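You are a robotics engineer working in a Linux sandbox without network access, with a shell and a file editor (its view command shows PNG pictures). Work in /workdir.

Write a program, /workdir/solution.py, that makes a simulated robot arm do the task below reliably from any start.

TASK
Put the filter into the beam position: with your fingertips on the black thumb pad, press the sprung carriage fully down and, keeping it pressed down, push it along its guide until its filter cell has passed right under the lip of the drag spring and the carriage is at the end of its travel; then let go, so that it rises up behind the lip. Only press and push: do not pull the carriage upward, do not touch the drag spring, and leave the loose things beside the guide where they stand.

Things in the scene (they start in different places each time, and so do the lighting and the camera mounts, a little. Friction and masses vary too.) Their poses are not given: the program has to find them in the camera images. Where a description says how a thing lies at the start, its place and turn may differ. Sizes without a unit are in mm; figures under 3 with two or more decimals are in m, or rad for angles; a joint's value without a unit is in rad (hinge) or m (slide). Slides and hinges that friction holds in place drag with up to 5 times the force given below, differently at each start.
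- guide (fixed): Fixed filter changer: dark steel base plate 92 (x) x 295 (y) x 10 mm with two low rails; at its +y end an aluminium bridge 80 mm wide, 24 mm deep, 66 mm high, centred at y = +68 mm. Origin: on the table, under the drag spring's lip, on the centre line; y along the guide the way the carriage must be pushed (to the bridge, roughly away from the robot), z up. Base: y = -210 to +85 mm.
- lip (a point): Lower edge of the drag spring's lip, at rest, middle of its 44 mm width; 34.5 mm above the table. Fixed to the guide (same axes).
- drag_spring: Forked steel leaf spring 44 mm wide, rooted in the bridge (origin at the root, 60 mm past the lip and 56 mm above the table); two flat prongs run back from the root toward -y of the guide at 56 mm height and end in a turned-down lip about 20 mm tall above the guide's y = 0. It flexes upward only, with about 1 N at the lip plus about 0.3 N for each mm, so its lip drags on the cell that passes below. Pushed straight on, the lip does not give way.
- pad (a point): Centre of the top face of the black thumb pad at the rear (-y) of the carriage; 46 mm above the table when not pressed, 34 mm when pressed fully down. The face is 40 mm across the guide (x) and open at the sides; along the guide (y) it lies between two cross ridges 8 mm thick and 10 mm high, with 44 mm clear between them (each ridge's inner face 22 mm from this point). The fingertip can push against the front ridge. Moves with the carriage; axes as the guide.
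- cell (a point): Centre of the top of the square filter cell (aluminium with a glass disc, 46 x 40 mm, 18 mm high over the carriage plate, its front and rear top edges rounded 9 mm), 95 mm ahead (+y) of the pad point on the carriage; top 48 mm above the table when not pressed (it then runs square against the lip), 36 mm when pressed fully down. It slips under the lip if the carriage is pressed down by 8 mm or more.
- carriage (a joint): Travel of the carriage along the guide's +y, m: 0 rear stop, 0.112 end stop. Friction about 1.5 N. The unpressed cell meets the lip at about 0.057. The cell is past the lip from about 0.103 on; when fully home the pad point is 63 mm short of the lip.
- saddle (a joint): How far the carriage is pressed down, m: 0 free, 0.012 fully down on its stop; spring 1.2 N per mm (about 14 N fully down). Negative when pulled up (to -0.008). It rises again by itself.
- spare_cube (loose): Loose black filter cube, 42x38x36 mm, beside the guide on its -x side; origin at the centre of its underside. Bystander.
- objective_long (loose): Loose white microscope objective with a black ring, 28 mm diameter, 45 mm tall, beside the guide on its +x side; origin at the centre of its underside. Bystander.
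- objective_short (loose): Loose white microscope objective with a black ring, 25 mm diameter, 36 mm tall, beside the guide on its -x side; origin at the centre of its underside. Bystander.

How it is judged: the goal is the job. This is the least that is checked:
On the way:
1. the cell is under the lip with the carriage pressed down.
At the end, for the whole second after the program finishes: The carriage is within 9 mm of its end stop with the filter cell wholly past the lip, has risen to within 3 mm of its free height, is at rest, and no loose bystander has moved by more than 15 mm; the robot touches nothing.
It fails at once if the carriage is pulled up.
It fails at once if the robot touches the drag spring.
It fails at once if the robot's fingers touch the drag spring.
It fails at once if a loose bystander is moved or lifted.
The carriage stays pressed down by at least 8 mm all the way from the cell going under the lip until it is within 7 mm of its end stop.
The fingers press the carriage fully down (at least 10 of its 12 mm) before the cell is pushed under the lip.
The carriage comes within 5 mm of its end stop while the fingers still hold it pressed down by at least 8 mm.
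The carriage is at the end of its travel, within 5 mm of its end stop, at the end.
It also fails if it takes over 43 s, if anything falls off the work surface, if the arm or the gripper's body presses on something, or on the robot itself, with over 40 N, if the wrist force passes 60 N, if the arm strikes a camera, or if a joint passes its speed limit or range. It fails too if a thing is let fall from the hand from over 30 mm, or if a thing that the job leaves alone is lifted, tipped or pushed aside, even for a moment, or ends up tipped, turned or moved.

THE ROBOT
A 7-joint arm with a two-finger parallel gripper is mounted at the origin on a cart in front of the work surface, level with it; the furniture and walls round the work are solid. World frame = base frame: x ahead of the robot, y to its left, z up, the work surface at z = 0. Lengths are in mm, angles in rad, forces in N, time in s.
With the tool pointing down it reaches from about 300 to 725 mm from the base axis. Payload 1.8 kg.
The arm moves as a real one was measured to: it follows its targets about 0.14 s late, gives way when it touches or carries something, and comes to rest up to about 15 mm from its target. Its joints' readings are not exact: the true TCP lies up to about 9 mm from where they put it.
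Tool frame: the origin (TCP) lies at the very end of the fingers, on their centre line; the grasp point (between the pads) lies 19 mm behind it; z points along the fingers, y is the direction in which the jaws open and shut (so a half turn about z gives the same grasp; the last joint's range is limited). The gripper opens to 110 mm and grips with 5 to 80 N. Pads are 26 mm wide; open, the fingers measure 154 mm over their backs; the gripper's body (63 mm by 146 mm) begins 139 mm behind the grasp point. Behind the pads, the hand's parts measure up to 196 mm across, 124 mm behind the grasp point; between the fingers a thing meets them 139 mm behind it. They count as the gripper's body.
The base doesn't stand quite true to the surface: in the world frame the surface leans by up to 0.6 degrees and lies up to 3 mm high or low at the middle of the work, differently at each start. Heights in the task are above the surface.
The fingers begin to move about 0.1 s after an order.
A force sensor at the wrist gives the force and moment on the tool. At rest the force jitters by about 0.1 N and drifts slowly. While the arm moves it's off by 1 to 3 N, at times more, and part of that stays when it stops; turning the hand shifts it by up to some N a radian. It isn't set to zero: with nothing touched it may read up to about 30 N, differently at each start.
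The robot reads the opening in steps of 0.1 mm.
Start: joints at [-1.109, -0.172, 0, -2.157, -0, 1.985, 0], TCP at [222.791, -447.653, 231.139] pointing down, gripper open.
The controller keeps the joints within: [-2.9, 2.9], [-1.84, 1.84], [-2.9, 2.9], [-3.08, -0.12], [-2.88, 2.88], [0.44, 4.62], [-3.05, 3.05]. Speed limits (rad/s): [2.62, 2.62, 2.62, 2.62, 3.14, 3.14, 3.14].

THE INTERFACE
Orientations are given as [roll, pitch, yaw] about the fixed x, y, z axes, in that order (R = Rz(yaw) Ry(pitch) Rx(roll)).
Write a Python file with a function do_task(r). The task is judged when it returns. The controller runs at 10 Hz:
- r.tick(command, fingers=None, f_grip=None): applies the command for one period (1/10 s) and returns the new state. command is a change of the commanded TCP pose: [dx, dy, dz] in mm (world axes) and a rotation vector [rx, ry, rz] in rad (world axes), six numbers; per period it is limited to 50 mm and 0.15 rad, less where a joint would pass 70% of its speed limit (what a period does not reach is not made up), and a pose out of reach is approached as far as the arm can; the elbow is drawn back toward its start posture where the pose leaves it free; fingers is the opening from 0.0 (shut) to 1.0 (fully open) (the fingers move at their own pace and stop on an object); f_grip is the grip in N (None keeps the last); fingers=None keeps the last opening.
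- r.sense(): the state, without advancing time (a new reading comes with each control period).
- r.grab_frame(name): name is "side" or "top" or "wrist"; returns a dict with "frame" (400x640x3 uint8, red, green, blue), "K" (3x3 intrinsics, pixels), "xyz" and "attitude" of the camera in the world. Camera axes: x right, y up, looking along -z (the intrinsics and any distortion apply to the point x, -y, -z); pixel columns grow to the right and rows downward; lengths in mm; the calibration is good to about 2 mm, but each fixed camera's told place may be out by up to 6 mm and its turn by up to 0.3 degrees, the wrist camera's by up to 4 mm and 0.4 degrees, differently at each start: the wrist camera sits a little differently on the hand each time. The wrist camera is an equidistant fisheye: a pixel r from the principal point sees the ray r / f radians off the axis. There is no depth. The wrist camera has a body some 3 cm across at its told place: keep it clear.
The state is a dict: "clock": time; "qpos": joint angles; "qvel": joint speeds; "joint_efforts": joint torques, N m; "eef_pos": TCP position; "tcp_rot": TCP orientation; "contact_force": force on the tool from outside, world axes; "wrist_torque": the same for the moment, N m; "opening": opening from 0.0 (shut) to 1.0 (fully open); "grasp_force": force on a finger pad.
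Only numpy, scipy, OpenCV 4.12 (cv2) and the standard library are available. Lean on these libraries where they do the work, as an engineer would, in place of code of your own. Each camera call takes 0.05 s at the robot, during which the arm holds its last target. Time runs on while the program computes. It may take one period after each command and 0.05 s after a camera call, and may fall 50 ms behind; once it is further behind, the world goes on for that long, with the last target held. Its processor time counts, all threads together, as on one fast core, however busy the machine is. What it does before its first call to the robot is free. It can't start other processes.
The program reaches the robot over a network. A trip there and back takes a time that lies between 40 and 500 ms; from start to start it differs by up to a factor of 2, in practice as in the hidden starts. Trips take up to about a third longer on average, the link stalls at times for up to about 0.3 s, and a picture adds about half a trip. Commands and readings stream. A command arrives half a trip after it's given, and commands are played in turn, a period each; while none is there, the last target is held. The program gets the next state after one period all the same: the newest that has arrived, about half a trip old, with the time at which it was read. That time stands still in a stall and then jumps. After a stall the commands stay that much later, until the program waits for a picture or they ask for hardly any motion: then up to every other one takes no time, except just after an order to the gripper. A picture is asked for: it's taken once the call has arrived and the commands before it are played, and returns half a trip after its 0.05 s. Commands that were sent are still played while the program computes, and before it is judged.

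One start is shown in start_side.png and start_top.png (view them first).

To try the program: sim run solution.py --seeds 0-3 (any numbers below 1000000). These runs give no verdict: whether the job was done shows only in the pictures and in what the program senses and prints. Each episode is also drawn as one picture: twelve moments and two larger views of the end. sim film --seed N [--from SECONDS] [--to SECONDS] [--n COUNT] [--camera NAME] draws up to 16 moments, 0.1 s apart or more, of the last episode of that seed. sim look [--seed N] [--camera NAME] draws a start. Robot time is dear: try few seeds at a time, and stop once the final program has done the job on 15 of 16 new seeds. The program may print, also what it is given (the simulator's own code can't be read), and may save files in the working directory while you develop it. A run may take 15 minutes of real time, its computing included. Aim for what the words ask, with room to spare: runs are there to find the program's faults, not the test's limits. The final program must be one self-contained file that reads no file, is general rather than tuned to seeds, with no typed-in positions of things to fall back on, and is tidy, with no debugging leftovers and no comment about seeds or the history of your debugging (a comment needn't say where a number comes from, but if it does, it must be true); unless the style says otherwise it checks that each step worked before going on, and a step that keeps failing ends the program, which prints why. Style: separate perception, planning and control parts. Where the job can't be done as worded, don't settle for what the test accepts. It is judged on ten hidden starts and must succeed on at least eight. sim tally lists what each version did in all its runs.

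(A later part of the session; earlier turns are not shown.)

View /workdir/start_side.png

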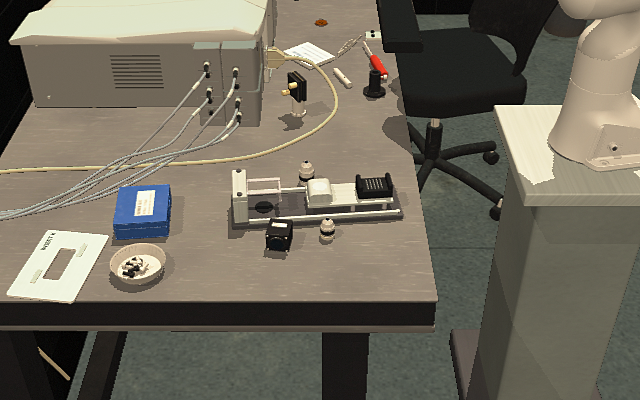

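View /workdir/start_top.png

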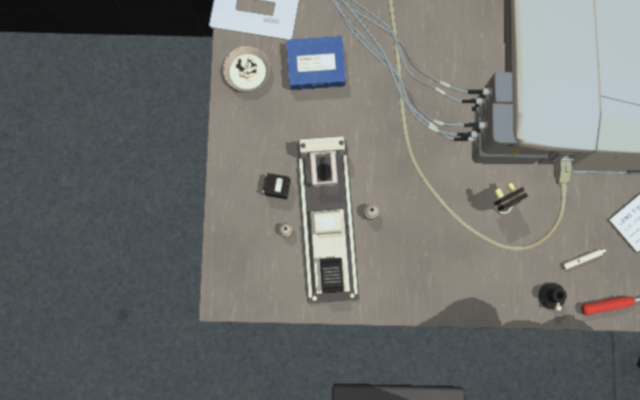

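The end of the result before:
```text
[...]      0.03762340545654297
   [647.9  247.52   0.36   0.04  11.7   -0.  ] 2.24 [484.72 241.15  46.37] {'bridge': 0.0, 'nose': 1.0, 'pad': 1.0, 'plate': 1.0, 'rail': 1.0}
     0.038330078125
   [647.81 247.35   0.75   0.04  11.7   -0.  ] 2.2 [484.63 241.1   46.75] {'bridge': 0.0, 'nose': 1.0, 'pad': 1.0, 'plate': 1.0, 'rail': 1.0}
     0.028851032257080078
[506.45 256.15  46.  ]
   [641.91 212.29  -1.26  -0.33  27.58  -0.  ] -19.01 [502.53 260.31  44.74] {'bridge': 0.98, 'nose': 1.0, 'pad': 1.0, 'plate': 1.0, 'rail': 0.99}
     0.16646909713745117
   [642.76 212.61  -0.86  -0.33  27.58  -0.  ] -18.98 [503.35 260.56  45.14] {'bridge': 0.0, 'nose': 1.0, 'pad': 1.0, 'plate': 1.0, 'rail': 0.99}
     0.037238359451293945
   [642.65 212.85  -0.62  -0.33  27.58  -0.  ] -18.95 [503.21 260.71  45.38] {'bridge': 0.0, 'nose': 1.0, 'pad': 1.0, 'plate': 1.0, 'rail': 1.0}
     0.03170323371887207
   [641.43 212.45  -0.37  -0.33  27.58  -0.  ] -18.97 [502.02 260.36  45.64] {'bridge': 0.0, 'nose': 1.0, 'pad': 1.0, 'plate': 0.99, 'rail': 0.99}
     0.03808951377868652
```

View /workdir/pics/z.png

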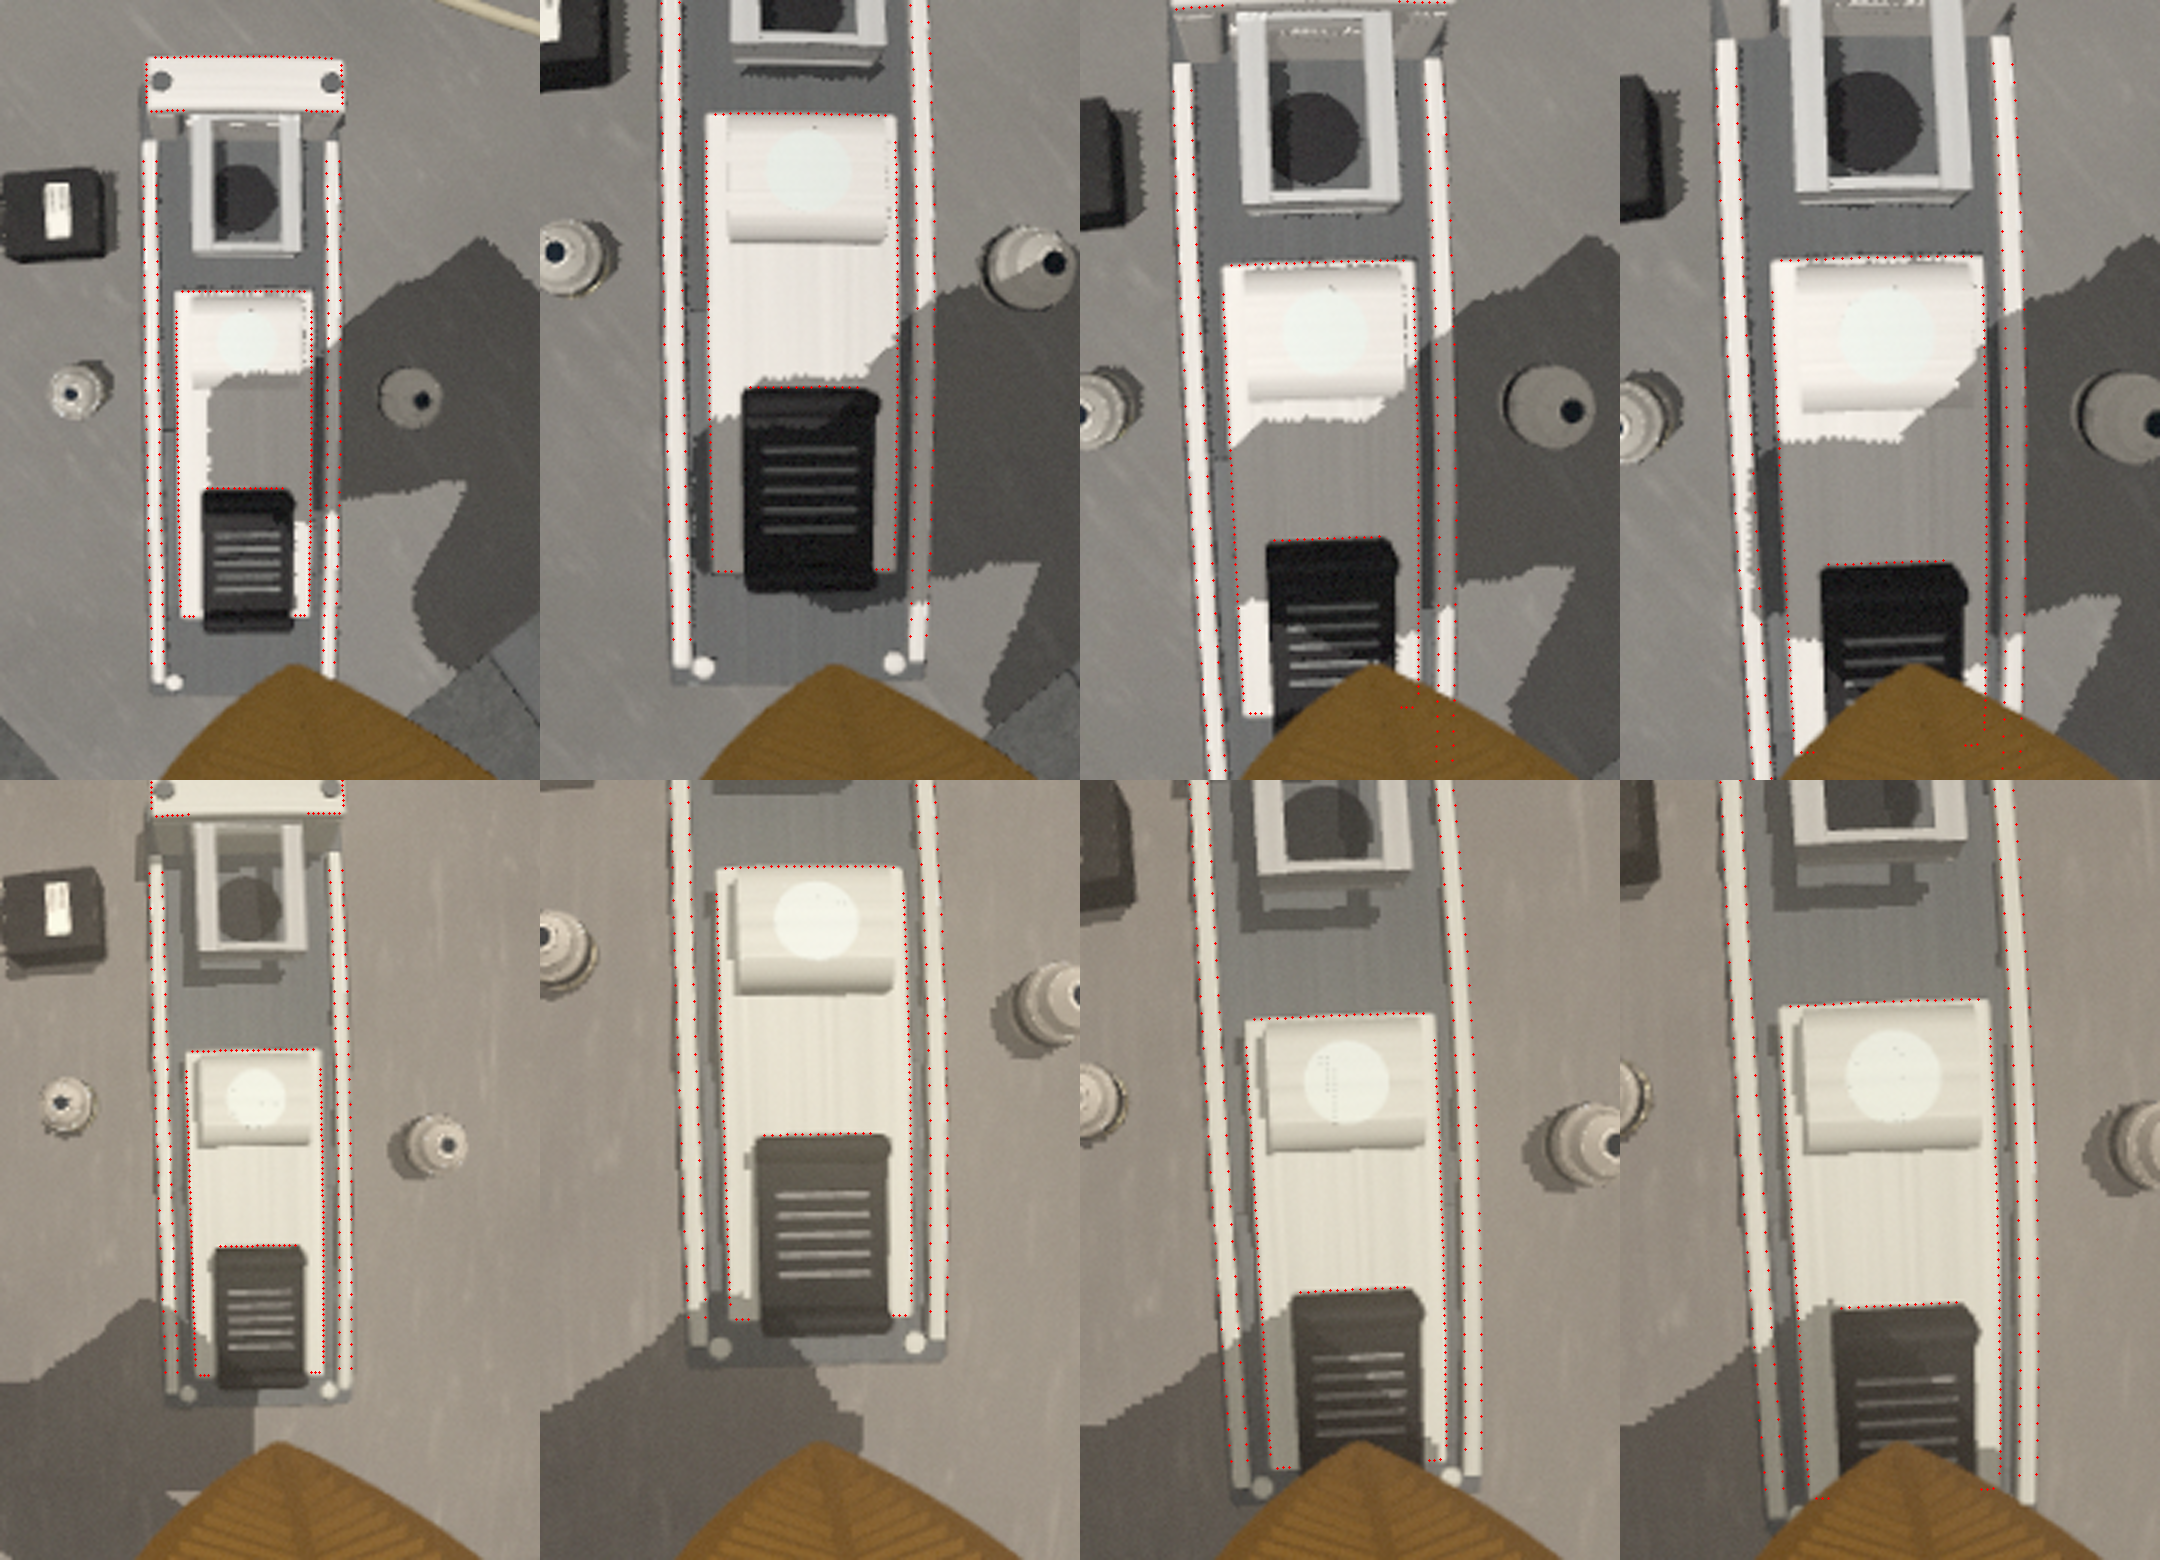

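```bash
cd /workdir/dev; cat > exp.py <<'E'

import pickle
def do_task(r):
    s=r.sense(); top=r.grab_frame("top")
    c,sc=search_table(View(top,False))
    cmd=s["eef_pos"].copy(); Rc=Rotation.from_euler("xyz",s["tcp_rot"]); log=[]; shots=[]; ph=''
    def tick(dp,dr=(0,0,0)):
        nonlocal cmd,s
        cmd=cmd+dp; s=r.tick(np.r_[dp,dr],fingers=0.,f_grip=60); log.append((ph,cmd.copy(),s))
    def move(p,yaw,T,hold=5):
        nonlocal Rc
        Rt=Rotation.from_euler("xyz",[np.pi,0,yaw]); dr=(Rt*Rc.inv()).as_rotvec(); dp=np.array(p)-cmd
        n=int(T*10); u=(1-np.cos(np.linspace(0,np.pi,n+1)))/2
        for k in list(np.diff(u))+[0]*hold: tick(dp*k,dr*k)
        Rc=Rt
    def look():
        f=r.grab_frame("wrist"); s=r.sense(); shots.append((f,s,r.grab_frame("side")))
        return WristView(f,s['eef_pos'],Rotation.from_euler('xyz',s['tcp_rot']))
    move(c.pad+25*c.along+180*UP,c.heading,3)
    c,sup=survey(look(),c); print(c,sup)
    move(c.pad+30*UP,c.heading,1.5)
    c,sup=fit_edges(look(),c,(5,5,5,.02,.01,.01)); print(c,sup)
    move(cmd+c.pad+15*UP-s['eef_pos'],c.heading,.6)
    f0=s['contact_force']; ph='down'
    F=lambda: s['contact_force']-f0
    while F()[2]<22 and cmd[2]>-10: tick(-1.0*UP)
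    for i in range(5): tick(0*UP)
    c2,sup=fit_edges(look(),replace(c,press=12),(3,3,3,.02,3,5)); print(c2,sup)
    ph='push'; p0=cmd.copy()
    while F()@c.along<18 and (cmd-p0)@c.along<112-c.travel+20:
        tick((2. if (cmd-p0)@c.along<100-c.travel else 1)*c.along+UP*np.clip(.04*(F()[2]-25),-.5,.5))
    for i in range(5): tick(0*UP)
    c2,sup=fit_edges(look(),replace(c,press=12,travel=112),(3,3,3,.02,5,5)); print(c2,sup)
    ph='back'
    while F()@c.along>6: tick(-.6*c.along)
    for i in range(5): tick(0*UP)
    ph='up'
    for i in range(35): tick(1.5*UP)
    move(cmd+40*UP,c.heading,.8)
    c2,sup=fit_edges(look(),replace(c,press=0,travel=112),(3,3,3,.02,5,5)); print(c2,sup)
    B=np.array([c.across,c.along,UP])
    np.set_printoptions(precision=1,suppress=True)
    for p,q,t in log:
        if p: print(p,round(t['clock'],1),B@(q-c.pad),B@(t['eef_pos']-c.pad),B@(t['contact_force']-f0))
    pickle.dump((shots,log,vars(c)),open("dev/exp_%d.pkl"%c.x,"wb"))
E
cd ..; cat dev/head.py dev/exp.py > cap.py; sim run cap.py --seeds 1
```

```text
seed 1: ran (30.41 s, 0.26 s of it while the program computed)
  peaks (forces smoothed over 0.04 s; joint_speed as a share of its limit): {'wrist_N': 28.42, 'joint_speed': 0.24}
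  printed:
    Changer(x=np.float64(647.090700669092), y=np.float64(247.36798927769172), z=np.float64(-2.1945147237540423), heading=np.float64(0.03881094387124119), travel=np.float64(12.16609577891579), press=np.float64(-0.00018208386894367953)) {'bridge': np.float64(0.9666666666666667), 'nose': np.float64(1.0), 'pad': np.float64(1.0), 'plate': np.float64(1.0), 'rail': np.float64(1.0)}
    Changer(x=np.float64(647.3668167372437), y=np.float64(246.46179934034802), z=np.float64(0.5283856914908895), heading=np.float64(0.03878989722689357), travel=np.float64(12.16607103733452), press=np.float64(-0.0006061537230502094)) {'bridge': np.float64(0.0), 'nose': np.float64(1.0), 'pad': np.float64(1.0), 'plate': np.float64(0.9901960784313726), 'rail': np.float64(1.0)}
    Changer(x=np.float64(646.9626147545242), y=np.float64(247.05307712929635), z=np.float64(-0.12114902032262742), heading=np.float64(0.03826494058112967), travel=np.float64(12.20011578992303), press=np.float64(9.964779352455281)) {'bridge': np.float64(0.0), 'nose': np.float64(1.0), 'pad': np.float64(1.0), 'plate': np.float64(0.9680851063829787), 'rail': np.float64(1.0)}
    Changer(x=np.float64(645.3300080111225), y=np.float64(246.73871114049987), z=np.float64(0.12062045416869827), heading=np.float64(0.03636028533424973), travel=np.float64(111.03456724057534), press=np.float64(7.688776875251952)) {'bridge': np.float64(0.9666666666666667), 'nose': np.float64(0.0), 'pad': np.float64(1.0), 'plate': np.float64(0.9893617021276596), 'rail': np.float64(0.9885057471264368)}
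    Changer(x=np.float64(644.9414875293239), y=np.float64(246.6057350166582), z=np.float64(-0.36599672561798147), heading=np.float64(0.038892250118215455), travel=np.float64(110.59874146636037), press=np.float64(-2.441109198497152)) {'bridge': np.float64(0.9666666666666667), 'nose': np.float64(0.0), 'pad': np.float64(1.0), 'plate': np.float64(1.0), 'rail': np.float64(1.0)}
    down 7.9 [ 0.8  0.8 15. ] [ 1.8  0.9 16.4] [-0.3  0.1 -0.3]
    down 8.0 [ 0.8  0.8 14. ] [ 1.9  1.  16.3] [-0.3  0.1 -0.2]
    down 8.1 [ 0.8  0.8 13. ] [ 2.1  1.2 16.3] [-0.7 -0.3  0.2]
    down 8.2 [ 0.8  0.8 12. ] [ 2.1  1.4 16. ] [-0.4  0.4 -0.1]
    down 8.3 [ 0.8  0.8 11. ] [ 2.2  1.5 15.2] [-0.2 -0.2 -0.1]
    down 8.4 [ 0.8  0.8 10. ] [ 2.3  1.6 14.2] [-0.1 -0.1 -0.2]
    down 8.5 [0.8 0.8 9. ] [ 2.4  1.6 13. ] [-0.3 -0.1 -0.3]
    down 8.6 [0.8 0.8 8. ] [ 2.5  1.6 11.8] [-0.3 -0.2 -0.4]
    down 8.7 [0.8 0.8 7. ] [ 2.6  1.7 10.7] [-0.4 -0.4 -0.3]
    down 8.8 [0.8 0.8 6. ] [2.7 1.7 9.7] [-0.3  0.2 -0.1]
    down 8.9 [0.8 0.8 5. ] [2.8 1.8 8.8] [-0.  -0.2 -0.1]
    down 8.9 [0.8 0.8 4. ] [2.8 1.9 7.9] [-0.4 -0.2 -0.3]
    down 9.1 [0.8 0.8 3. ] [2.9 1.9 6.8] [-0.1  0.2 -0.4]
    down 9.2 [0.8 0.8 2. ] [3.  2.  5.8] [-0.2 -0.   0.1]
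    down 9.3 [0.8 0.8 1. ] [3.1 2.  4.8] [-0.5  0.1  0.1]
    down 9.4 [0.8 0.8 0. ] [3.1 2.  3.9] [-0.2 -0.4  0.5]
    down 9.4 [ 0.8  0.8 -1. ] [3.1 2.  3.5] [-0.3 -0.5  1. ]
    down 9.6 [ 0.8  0.8 -2. ] [3.1 2.  3.2] [-0.4 -0.2  1.5]
    down 9.7 [ 0.8  0.8 -3. ] [3.1 2.  2.9] [-0.2 -0.8  1.8]
    down 9.8 [ 0.8  0.8 -4. ] [3.1 2.  2.6] [-0.3 -0.7  2.3]
    down 9.9 [ 0.8  0.8 -5. ] [3.1 2.  2.2] [-0.4 -0.8  2.6]
    down 10.0 [ 0.8  0.8 -6. ] [3.1 2.  1.8] [-0.3 -1.2  2.9]
    down 10.1 [ 0.8  0.8 -7. ] [3.1 2.  1.4] [-0.4 -1.   3.3]
    down 10.2 [ 0.8  0.8 -8. ] [3.1 2.  1. ] [-0.1 -1.2  3.8]
    down 10.3 [ 0.8  0.8 -9. ] [3.1 2.1 0.7] [-0.3 -1.   4.1]
    down 10.4 [  0.8   0.8 -10. ] [3.1 2.1 0.3] [-0.2 -1.3  4.4]
    down 10.5 [  0.8   0.8 -11. ] [ 3.   2.  -0.1] [-0.3 -1.4  4.9]
    down 10.6 [  0.8   0.8 -12. ] [ 3.   2.1 -0.4] [-0.1 -1.5  5. ]
    down 10.7 [  0.8   0.8 -13. ] [ 3.   2.1 -0.8] [-0.3 -1.7  5.7]
    down 10.8 [  0.8   0.8 -14. ] [ 3.   2.1 -1.2] [-0.3 -2.   5.8]
    down 10.9 [  0.8   0.8 -15. ] [ 3.   2.1 -1.5] [-0.4 -1.8  6.6]
    down 11.0 [  0.8   0.8 -16. ] [ 3.   2.1 -1.9] [-0.5 -1.8  7.1]
    down 11.1 [  0.8   0.8 -17. ] [ 3.   2.1 -2.2] [-0.3 -2.2  7.2]
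    down 11.2 [  0.8   0.8 -18. ] [ 3.   2.1 -2.6] [-0.2 -2.1  7.2]
    down 11.3 [  0.8   0.8 -19. ] [ 3.   2.1 -3. ] [-0.2 -2.1  8.1]
    down 11.4 [  0.8   0.8 -20. ] [ 3.   2.1 -3.4] [-0.2 -2.3  8.5]
    down 11.4 [  0.8   0.8 -21. ] [ 3.   2.1 -3.7] [ 0.1 -2.4  8.6]
    down 11.6 [  0.8   0.8 -22. ] [ 3.   2.1 -4.1] [ 0.1 -2.5  9.4]
    down 11.7 [  0.8   0.8 -23. ] [ 3.   2.1 -4.5] [ 0.3 -2.7  9.7]
    down 11.8 [  0.8   0.8 -24. ] [ 3.   2.1 -4.8] [ 0.1 -2.6 10. ]
    down 11.9 [  0.8   0.8 -25. ] [ 3.   2.1 -5.2] [ 0.1 -3.2 10.5]
    down 12.0 [  0.8   0.8 -26. ] [ 3.   2.1 -5.5] [ 0.4 -3.  10.9]
    down 12.1 [  0.8   0.8 -27. ] [ 3.   2.1 -5.9] [ 0.2 -3.1 11.3]
    down 12.2 [  0.8   0.8 -28. ] [ 3.   2.1 -6.3] [ 0.2 -3.1 11.6]
    down 12.3 [  0.8   0.8 -29. ] [ 3.   2.1 -6.6] [-0.  -3.4 12.1]
    down 12.4 [  0.8   0.8 -30. ] [ 3.   2.1 -7. ] [ 0.3 -3.4 12.4]
    down 12.4 [  0.8   0.8 -31. ] [ 3.   2.1 -7.4] [ 0.5 -3.5 13.1]
    down 12.6 [  0.8   0.8 -32. ] [ 3.   2.1 -7.7] [ 0.5 -3.5 13.4]
    down 12.7 [  0.8   0.8 -33. ] [ 3.   2.1 -8.1] [ 0.5 -4.1 13.9]
    down 12.8 [  0.8   0.8 -34. ] [ 3.   2.1 -8.5] [ 0.4 -4.2 14.4]
    down 12.9 [  0.8   0.8 -35. ] [ 3.   2.1 -8.8] [ 0.5 -4.3 14.8]
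    down 13.0 [  0.8   0.8 -36. ] [ 3.   2.1 -8.9] [ 0.7 -4.4 15.9]
    down 13.1 [  0.8   0.8 -37. ] [ 3.   2.1 -8.9] [ 0.8 -4.8 16.2]
    down 13.2 [  0.8   0.8 -38. ] [ 3.   2.1 -9. ] [ 0.9 -5.  16.9]
    down 13.3 [  0.8   0.8 -39. ] [ 2.9  2.1 -9.1] [ 0.8 -5.  17.5]
    down 13.4 [  0.8   0.8 -40. ] [ 2.9  2.1 -9.1] [ 1.1 -5.1 18.3]
    down 13.5 [  0.8   0.8 -41. ] [ 2.9  2.1 -9.2] [ 1.1 -5.2 19. ]
    down 13.6 [  0.8   0.8 -42. ] [ 2.9  2.1 -9.2] [ 1.2 -5.5 19.7]
    down 13.7 [  0.8   0.8 -43. ] [ 2.9  2.1 -9.2] [ 1.2 -5.7 20.3]
    down 13.8 [  0.8   0.8 -44. ] [ 2.9  2.1 -9.3] [ 1.3 -6.  21.1]
    down 13.8 [  0.8   0.8 -45. ] [ 2.9  2.1 -9.3] [ 1.4 -6.1 21.4]
    down 14.0 [  0.8   0.8 -46. ] [ 2.9  2.1 -9.4] [ 1.4 -6.5 22.2]
    down 14.1 [  0.8   0.8 -46. ] [ 2.9  2.1 -9.4] [ 1.6 -6.4 22.8]
    down 14.2 [  0.8   0.8 -46. ] [ 2.9  2.1 -9.5] [ 1.5 -6.5 23.4]
    down 14.3 [  0.8   0.8 -46. ] [ 2.9  2.1 -9.5] [ 1.9 -6.6 23.3]
    down 14.4 [  0.8   0.8 -46. ] [ 2.9  2.1 -9.5] [ 1.6 -6.7 23.4]
    down 14.5 [  0.8   0.8 -46. ] [ 2.9  2.1 -9.5] [ 1.6 -6.6 23. ]
    push 14.9 [  0.8   2.8 -46. ] [ 2.9  2.1 -9.5] [ 1.8 -6.6 23.3]
    push 15.0 [  0.8   4.8 -46.1] [ 2.9  2.2 -9.5] [ 1.8 -6.6 23. ]
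    push 15.1 [  0.8   6.8 -46.2] [ 3.   2.3 -9.4] [ 1.4 -6.7 22.6]
    push 15.2 [  0.8   8.8 -46.3] [ 3.   2.6 -9.4] [ 1.1 -6.7 22.4]
    push 15.3 [  0.8  10.8 -46.4] [ 3.   2.9 -9.4] [ 1.  -6.5 22.2]
    push 15.4 [  0.8  12.8 -46.5] [ 3.   3.5 -9.4] [ 1.1 -6.6 23. ]
    push 15.5 [  0.8  14.8 -46.6] [ 3.   4.2 -9.4] [ 0.6 -7.1 22.5]
    push 15.6 [  0.8  16.8 -46.7] [ 3.   5.6 -9.4] [ 1.  -7.2 22.1]
    push 15.7 [  0.8  18.8 -46.8] [ 3.   7.5 -9.4] [ 1.1 -6.9 22.3]
    push 15.8 [  0.8  20.8 -46.9] [ 3.   9.5 -9.4] [ 0.9 -6.8 22.3]
    push 15.9 [  0.8  22.8 -47. ] [ 3.  11.6 -9.4] [ 1.2 -6.8 22.6]
    push 16.0 [  0.8  24.8 -47.1] [ 3.  13.9 -9.4] [ 1.4 -7.2 22.9]
    push 16.1 [  0.8  26.8 -47.2] [ 3.  16.3 -9.5] [ 1.9 -7.3 22.5]
    push 16.2 [  0.8  28.8 -47.3] [ 3.  18.6 -9.5] [ 1.5 -7.4 23. ]
    push 16.3 [  0.8  30.8 -47.4] [ 3.  21.  -9.5] [ 1.5 -6.6 23.2]
    push 16.4 [  0.8  32.8 -47.4] [ 3.  23.3 -9.5] [ 2.1 -6.6 23. ]
    push 16.5 [  0.8  34.8 -47.5] [ 3.  25.1 -9.5] [ 2.  -7.3 22.8]
    push 16.6 [  0.8  36.8 -47.6] [ 3.  27.2 -9.5] [ 1.9 -6.8 23.1]
    push 16.7 [  0.8  38.8 -47.7] [ 3.  29.1 -9.5] [ 1.5 -7.  23. ]
    push 16.8 [  0.8  40.8 -47.8] [ 3.  30.9 -9.5] [ 1.8 -6.9 22.6]
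    push 16.9 [  0.8  42.8 -47.9] [ 3.  32.8 -9.5] [ 2.  -6.5 23.1]
    push 17.0 [  0.8  44.8 -47.9] [ 3.  34.7 -9.5] [ 2.  -6.9 23.2]
    push 17.1 [  0.8  46.8 -48. ] [ 3.  36.6 -9.5] [ 1.7 -6.9 23.1]
    push 17.2 [  0.8  48.8 -48.1] [ 3.  38.5 -9.5] [ 1.8 -6.9 22.4]
    push 17.3 [  0.8  50.8 -48.2] [ 3.  40.4 -9.5] [ 2.4 -6.9 22.4]
    push 17.4 [  0.8  52.8 -48.3] [ 3.  42.2 -9.5] [ 2.2 -7.  22.7]
    push 17.5 [  0.8  54.8 -48.4] [ 3.  44.1 -9.5] [ 2.  -6.4 22.9]
    push 17.6 [  0.8  56.8 -48.5] [ 3.  46.1 -9.5] [ 1.9 -7.1 23.3]
    push 17.7 [  0.8  58.8 -48.5] [ 3.  48.  -9.5] [ 1.3 -6.6 23.1]
    push 17.8 [  0.8  60.8 -48.6] [ 3.  50.  -9.5] [ 1.9 -6.7 23.1]
    push 17.9 [  0.8  62.8 -48.7] [ 3.  51.  -9.6] [ 2.  -7.2 23.8]
    push 18.0 [  0.8  64.8 -48.7] [ 3.  52.  -9.6] [ 2.1 -7.5 23.3]
    push 18.1 [  0.8  66.8 -48.8] [ 3.  53.6 -9.6] [ 2.3 -7.2 23.4]
    push 18.2 [  0.8  68.8 -48.9] [ 3.  56.  -9.6] [ 2.3 -7.2 23.4]
    push 18.3 [  0.8  70.8 -48.9] [ 3.  58.8 -9.6] [ 1.9 -6.3 23.1]
    push 18.4 [  0.8  72.8 -49. ] [ 3.  61.3 -9.6] [ 2.  -7.  23.4]
    push 18.5 [  0.8  74.8 -49.1] [ 3.  63.3 -9.6] [ 1.9 -7.3 23.7]
    push 18.6 [  0.8  76.8 -49.1] [ 3.  65.2 -9.6] [ 2.4 -7.1 22.9]
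    push 18.7 [  0.8  78.8 -49.2] [ 3.  67.1 -9.6] [ 2.6 -6.9 23.3]
    push 18.8 [  0.8  80.8 -49.3] [ 3.  69.  -9.6] [ 2.1 -6.8 23.3]
    push 18.9 [  0.8  82.8 -49.3] [ 3.  70.9 -9.6] [ 2.  -6.8 23.3]
    push 19.0 [  0.8  84.8 -49.4] [ 3.1 72.9 -9.6] [ 2.  -7.1 23.4]
    push 19.1 [  0.8  86.8 -49.5] [ 3.1 74.7 -9.6] [ 2.4 -7.8 22.9]
    push 19.2 [  0.8  88.8 -49.6] [ 3.1 76.2 -9.6] [ 2.2 -7.  23.2]
    push 19.3 [  0.8  89.8 -49.6] [ 3.1 78.2 -9.6] [ 2.4 -6.8 23. ]
    push 19.4 [  0.8  90.8 -49.7] [ 3.1 80.7 -9.6] [ 2.1 -6.1 23.2]
    push 19.5 [  0.8  91.8 -49.8] [ 3.1 83.3 -9.6] [ 2.3 -6.7 23.2]
    push 19.6 [  0.8  92.8 -49.9] [ 3.1 84.8 -9.6] [ 2.2 -7.  23.4]
    push 19.7 [  0.8  93.8 -49.9] [ 3.1 85.8 -9.6] [ 1.9 -7.  23.2]
    push 19.8 [  0.8  94.8 -50. ] [ 3.1 86.6 -9.6] [ 2.2 -6.5 23.3]
    push 19.9 [  0.8  95.8 -50.1] [ 3.1 87.5 -9.6] [ 2.1 -6.8 22.8]
    push 20.0 [  0.8  96.8 -50.2] [ 3.1 88.4 -9.6] [ 1.9 -6.9 22.9]
    push 20.1 [  0.8  97.8 -50.2] [ 3.1 89.4 -9.6] [ 1.8 -7.1 23.4]
    push 20.2 [  0.8  98.8 -50.3] [ 3.1 90.4 -9.6] [ 1.4 -6.7 23.7]
    push 20.3 [  0.8  99.8 -50.4] [ 3.1 91.4 -9.6] [ 2.  -6.7 23.3]
    push 20.4 [  0.8 100.8 -50.4] [ 3.1 92.4 -9.6] [ 1.6 -6.2 22.9]
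    push 20.5 [  0.8 101.8 -50.5] [ 3.1 93.3 -9.7] [ 1.8 -6.8 23.5]
    push 20.6 [  0.8 102.8 -50.6] [ 3.1 94.4 -9.7] [ 2.5 -7.  23.3]
    push 20.7 [  0.8 103.8 -50.6] [ 3.1 95.4 -9.7] [ 2.3 -6.8 23.6]
    push 20.8 [  0.8 104.8 -50.7] [ 3.1 96.4 -9.7] [ 2.  -6.9 23.7]
    push 20.9 [  0.8 105.8 -50.7] [ 3.2 97.4 -9.7] [ 2.2 -6.8 23.4]
    push 21.0 [  0.8 106.8 -50.8] [ 3.2 98.4 -9.7] [ 1.8 -6.6 23.4]
    push 21.1 [  0.8 107.8 -50.9] [ 3.2 98.6 -9.7] [ 1.6 -7.4 23.6]
    push 21.2 [  0.8 108.8 -50.9] [ 3.2 98.6 -9.7] [ 1.9 -7.9 23.6]
    push 21.3 [  0.8 109.8 -51. ] [ 3.2 98.6 -9.7] [ 1.8 -8.  24. ]
    push 21.4 [  0.8 110.8 -51. ] [ 3.2 98.7 -9.7] [ 1.7 -8.2 24.3]
    push 21.5 [  0.8 111.8 -51.1] [ 3.2 98.7 -9.7] [ 1.6 -8.7 24.3]
    push 21.6 [  0.8 112.8 -51.1] [ 3.2 98.7 -9.7] [ 1.8 -9.  24.3]
    push 21.7 [  0.8 113.8 -51.1] [ 3.2 98.8 -9.7] [ 2.  -9.4 24.9]
    push 21.8 [  0.8 114.8 -51.1] [ 3.2 98.8 -9.7] [ 1.5 -9.4 24.9]
    push 21.9 [  0.8 115.8 -51.1] [ 3.2 98.9 -9.7] [ 1.8 -9.9 24.5]
    push 22.0 [  0.8 116.8 -51.1] [ 3.2 98.9 -9.7] [  1.5 -10.3  25. ]
    push 22.1 [  0.8 117.8 -51.1] [ 3.2 98.9 -9.7] [  1.5 -10.4  24.7]
    push 22.2 [  0.8 118.8 -51.2] [ 3.2 99.  -9.7] [  1.7 -10.4  25.1]
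    push 22.3 [  0.8 119.8 -51.1] [ 3.2 99.  -9.7] [  1.8 -10.8  25.2]
    push 22.4 [  0.8 120.8 -51.1] [ 3.2 99.1 -9.7] [  1.5 -11.1  25. ]
    push 22.5 [  0.8 120.8 -51.1] [ 3.2 99.1 -9.7] [  1.6 -11.7  25.5]
    push 22.6 [  0.8 120.8 -51.1] [ 3.2 99.1 -9.7] [  1.5 -12.   25.6]
    push 22.7 [  0.8 120.8 -51.1] [ 3.2 99.2 -9.7] [  1.4 -11.6  25.6]
    push 22.8 [  0.8 120.8 -51.1] [ 3.2 99.2 -9.7] [  1.4 -11.7  25.5]
    push 22.9 [  0.8 120.8 -51.1] [ 3.2 99.2 -9.7] [  1.5 -11.7  25.6]
    back 23.4 [  0.8 120.8 -51.1] [ 3.2 99.2 -9.7] [  1.2 -12.   25.7]
    back 23.5 [  0.8 120.8 -51.1] [ 3.2 99.1 -9.7] [  1.4 -11.8  25.6]
    back 23.6 [  0.8 120.8 -51.1] [ 3.2 99.1 -9.7] [  1.4 -11.9  25.5]
    back 23.7 [  0.8 120.8 -51.1] [ 3.2 99.1 -9.7] [  1.2 -11.8  25.6]
    back 23.8 [  0.8 120.8 -51.1] [ 3.2 99.1 -9.7] [  1.5 -11.8  25.7]
    up 23.9 [  0.8 120.8 -49.6] [ 3.2 99.1 -9.7] [  1.3 -11.9  25.5]
    up 24.0 [  0.8 120.8 -48.1] [ 3.2 99.2 -9.7] [  1.3 -11.4  25.1]
    up 24.1 [  0.8 120.8 -46.6] [ 3.2 99.2 -9.6] [  1.2 -11.4  24.3]
    up 24.2 [  0.8 120.8 -45.1] [ 3.2 99.2 -9.5] [  1.1 -11.3  23.3]
    up 24.3 [  0.8 120.8 -43.6] [ 3.2 99.2 -9.5] [  1.1 -11.1  22.6]
    up 24.4 [  0.8 120.8 -42.1] [ 3.2 99.2 -9.4] [  1.  -10.9  21.7]
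    up 24.5 [  0.8 120.8 -40.6] [ 3.2 99.3 -9.4] [  0.7 -10.8  20.9]
    up 24.6 [  0.8 120.8 -39.1] [ 3.2 99.2 -9.3] [  0.6 -10.4  20.1]
    up 24.7 [  0.8 120.8 -37.6] [ 3.2 99.3 -9.2] [  0.5 -10.   19.3]
    up 24.8 [  0.8 120.8 -36.1] [ 3.2 99.3 -9.2] [  0.5 -10.2  18.6]
    up 24.9 [  0.8 120.8 -34.6] [ 3.2 99.3 -9.1] [ 0.5 -9.6 17.4]
    up 25.0 [  0.8 120.8 -33.1] [ 3.2 99.6 -9.1] [ 0.5 -9.6 17.2]
    up 25.1 [  0.8 120.8 -31.6] [ 3.2 99.6 -9. ] [ 0.4 -9.5 15.9]
    up 25.2 [  0.8 120.8 -30.1] [ 3.2 99.6 -8.9] [ 0.3 -9.2 15.2]
    up 25.3 [  0.8 120.8 -28.6] [ 3.2 99.6 -8.9] [ 0.3 -8.9 14.7]
    up 25.4 [  0.8 120.8 -27.1] [ 3.2 99.6 -8.8] [ 0.2 -8.8 14.3]
    up 25.5 [  0.8 120.8 -25.6] [ 3.2 99.7 -8.5] [ 0.5 -8.3 13.3]
    up 25.6 [  0.8 120.8 -24.1] [  3.1 100.6  -7.7] [ 0.5 -7.8 12.8]
    up 25.7 [  0.8 120.8 -22.6] [  3.  101.8  -6.9] [ 0.5 -6.9 11.7]
    up 25.8 [  0.8 120.8 -21.1] [  3.  102.8  -6.3] [ 0.2 -6.7 11.6]
    up 25.9 [  0.8 120.8 -19.6] [  2.9 103.5  -5.9] [-0.1 -6.6 11. ]
    up 26.0 [  0.8 120.8 -18.1] [  2.8 104.2  -5.4] [ 0.4 -6.4 10.4]
    up 26.1 [  0.8 120.8 -16.6] [  2.8 104.8  -4.9] [ 0.4 -6.3  9.3]
    up 26.2 [  0.8 120.8 -15.1] [  2.7 105.6  -4.3] [ 0.4 -5.3  8.8]
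    up 26.3 [  0.8 120.8 -13.6] [  2.7 106.3  -3.8] [ 0.  -5.   8.4]
    up 26.4 [  0.8 120.8 -12.1] [  2.6 107.1  -3.2] [ 0.3 -5.1  7.6]
    up 26.5 [  0.8 120.8 -10.6] [  2.7 107.1  -2.9] [ 0.1 -5.7  7.2]
    up 26.6 [  0.8 120.8  -9.1] [  2.7 107.1  -2.6] [-0.2 -5.5  7.2]
    up 26.7 [  0.8 120.8  -7.6] [  2.7 107.1  -2.2] [-0.1 -5.6  6.9]
    up 26.8 [  0.8 120.8  -6.1] [  2.7 107.1  -1.9] [ 0.  -5.6  6.7]
    up 26.8 [  0.8 120.8  -4.6] [  2.7 107.1  -1.9] [ 0.  -5.6  6.7]
    up 27.0 [  0.8 120.8  -3.1] [  2.7 107.2  -1.1] [-0.4 -5.1  5.5]
    up 27.1 [  0.8 120.8  -1.6] [  2.7 107.2  -0.8] [-0.1 -5.   5.2]
    up 27.2 [  0.8 120.8  -0.1] [  2.7 107.2  -0.5] [-0.1 -5.   4.8]
    up 27.3 [  0.8 120.8   1.4] [  2.7 107.2  -0.1] [-0.3 -4.9  4.2]
    up 27.4 [  0.8 120.8   2.9] [  2.7 107.2   0.4] [-0.3 -5.1  3.6]
    up 27.5 [  0.8 120.8   7.2] [  2.7 107.2   0.8] [-0.4 -4.8  3.5]
    up 27.6 [  0.8 120.8  13.7] [  2.6 107.2   1.2] [-0.4 -4.9  2.9]
    up 27.7 [  0.8 120.8  21.4] [  2.6 107.3   1.9] [-0.2 -4.9  1.7]
    up 27.8 [  0.8 120.8  29. ] [  2.6 107.3   3.3] [-0.5 -4.5  0.6]
    up 27.9 [  0.8 120.8  35.5] [  2.6 107.4   5.4] [-0.4 -4.3 -1.6]
    up 28.0 [  0.8 120.8  39.8] [  2.6 107.5   8. ] [-0.6 -4.1 -2.7]
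    up 28.1 [  0.8 120.8  41.4] [  2.5 107.8  11.9] [-0.8 -3.4 -2.3]
    up 28.2 [  0.8 120.8  41.4] [  1.6 111.1  18.1] [-0.  -0.4 -0.9]
    up 28.3 [  0.8 120.8  41.4] [  0.2 118.8  27. ] [0.3 1.3 0.1]
    up 28.4 [  0.8 120.8  41.4] [ -0.1 123.4  33.2] [ 0.3  0.2 -0. ]
    up 28.5 [  0.8 120.8  41.4] [  0.1 124.5  35.2] [-0.1  0.1  0.4]
    up 28.6 [  0.8 120.8  41.4] [  0.2 124.4  35.1] [-0.3 -0.1 -0.3]
seed 1 drawn, picture: /workdir/pics/film_10_1.png
1 run
```

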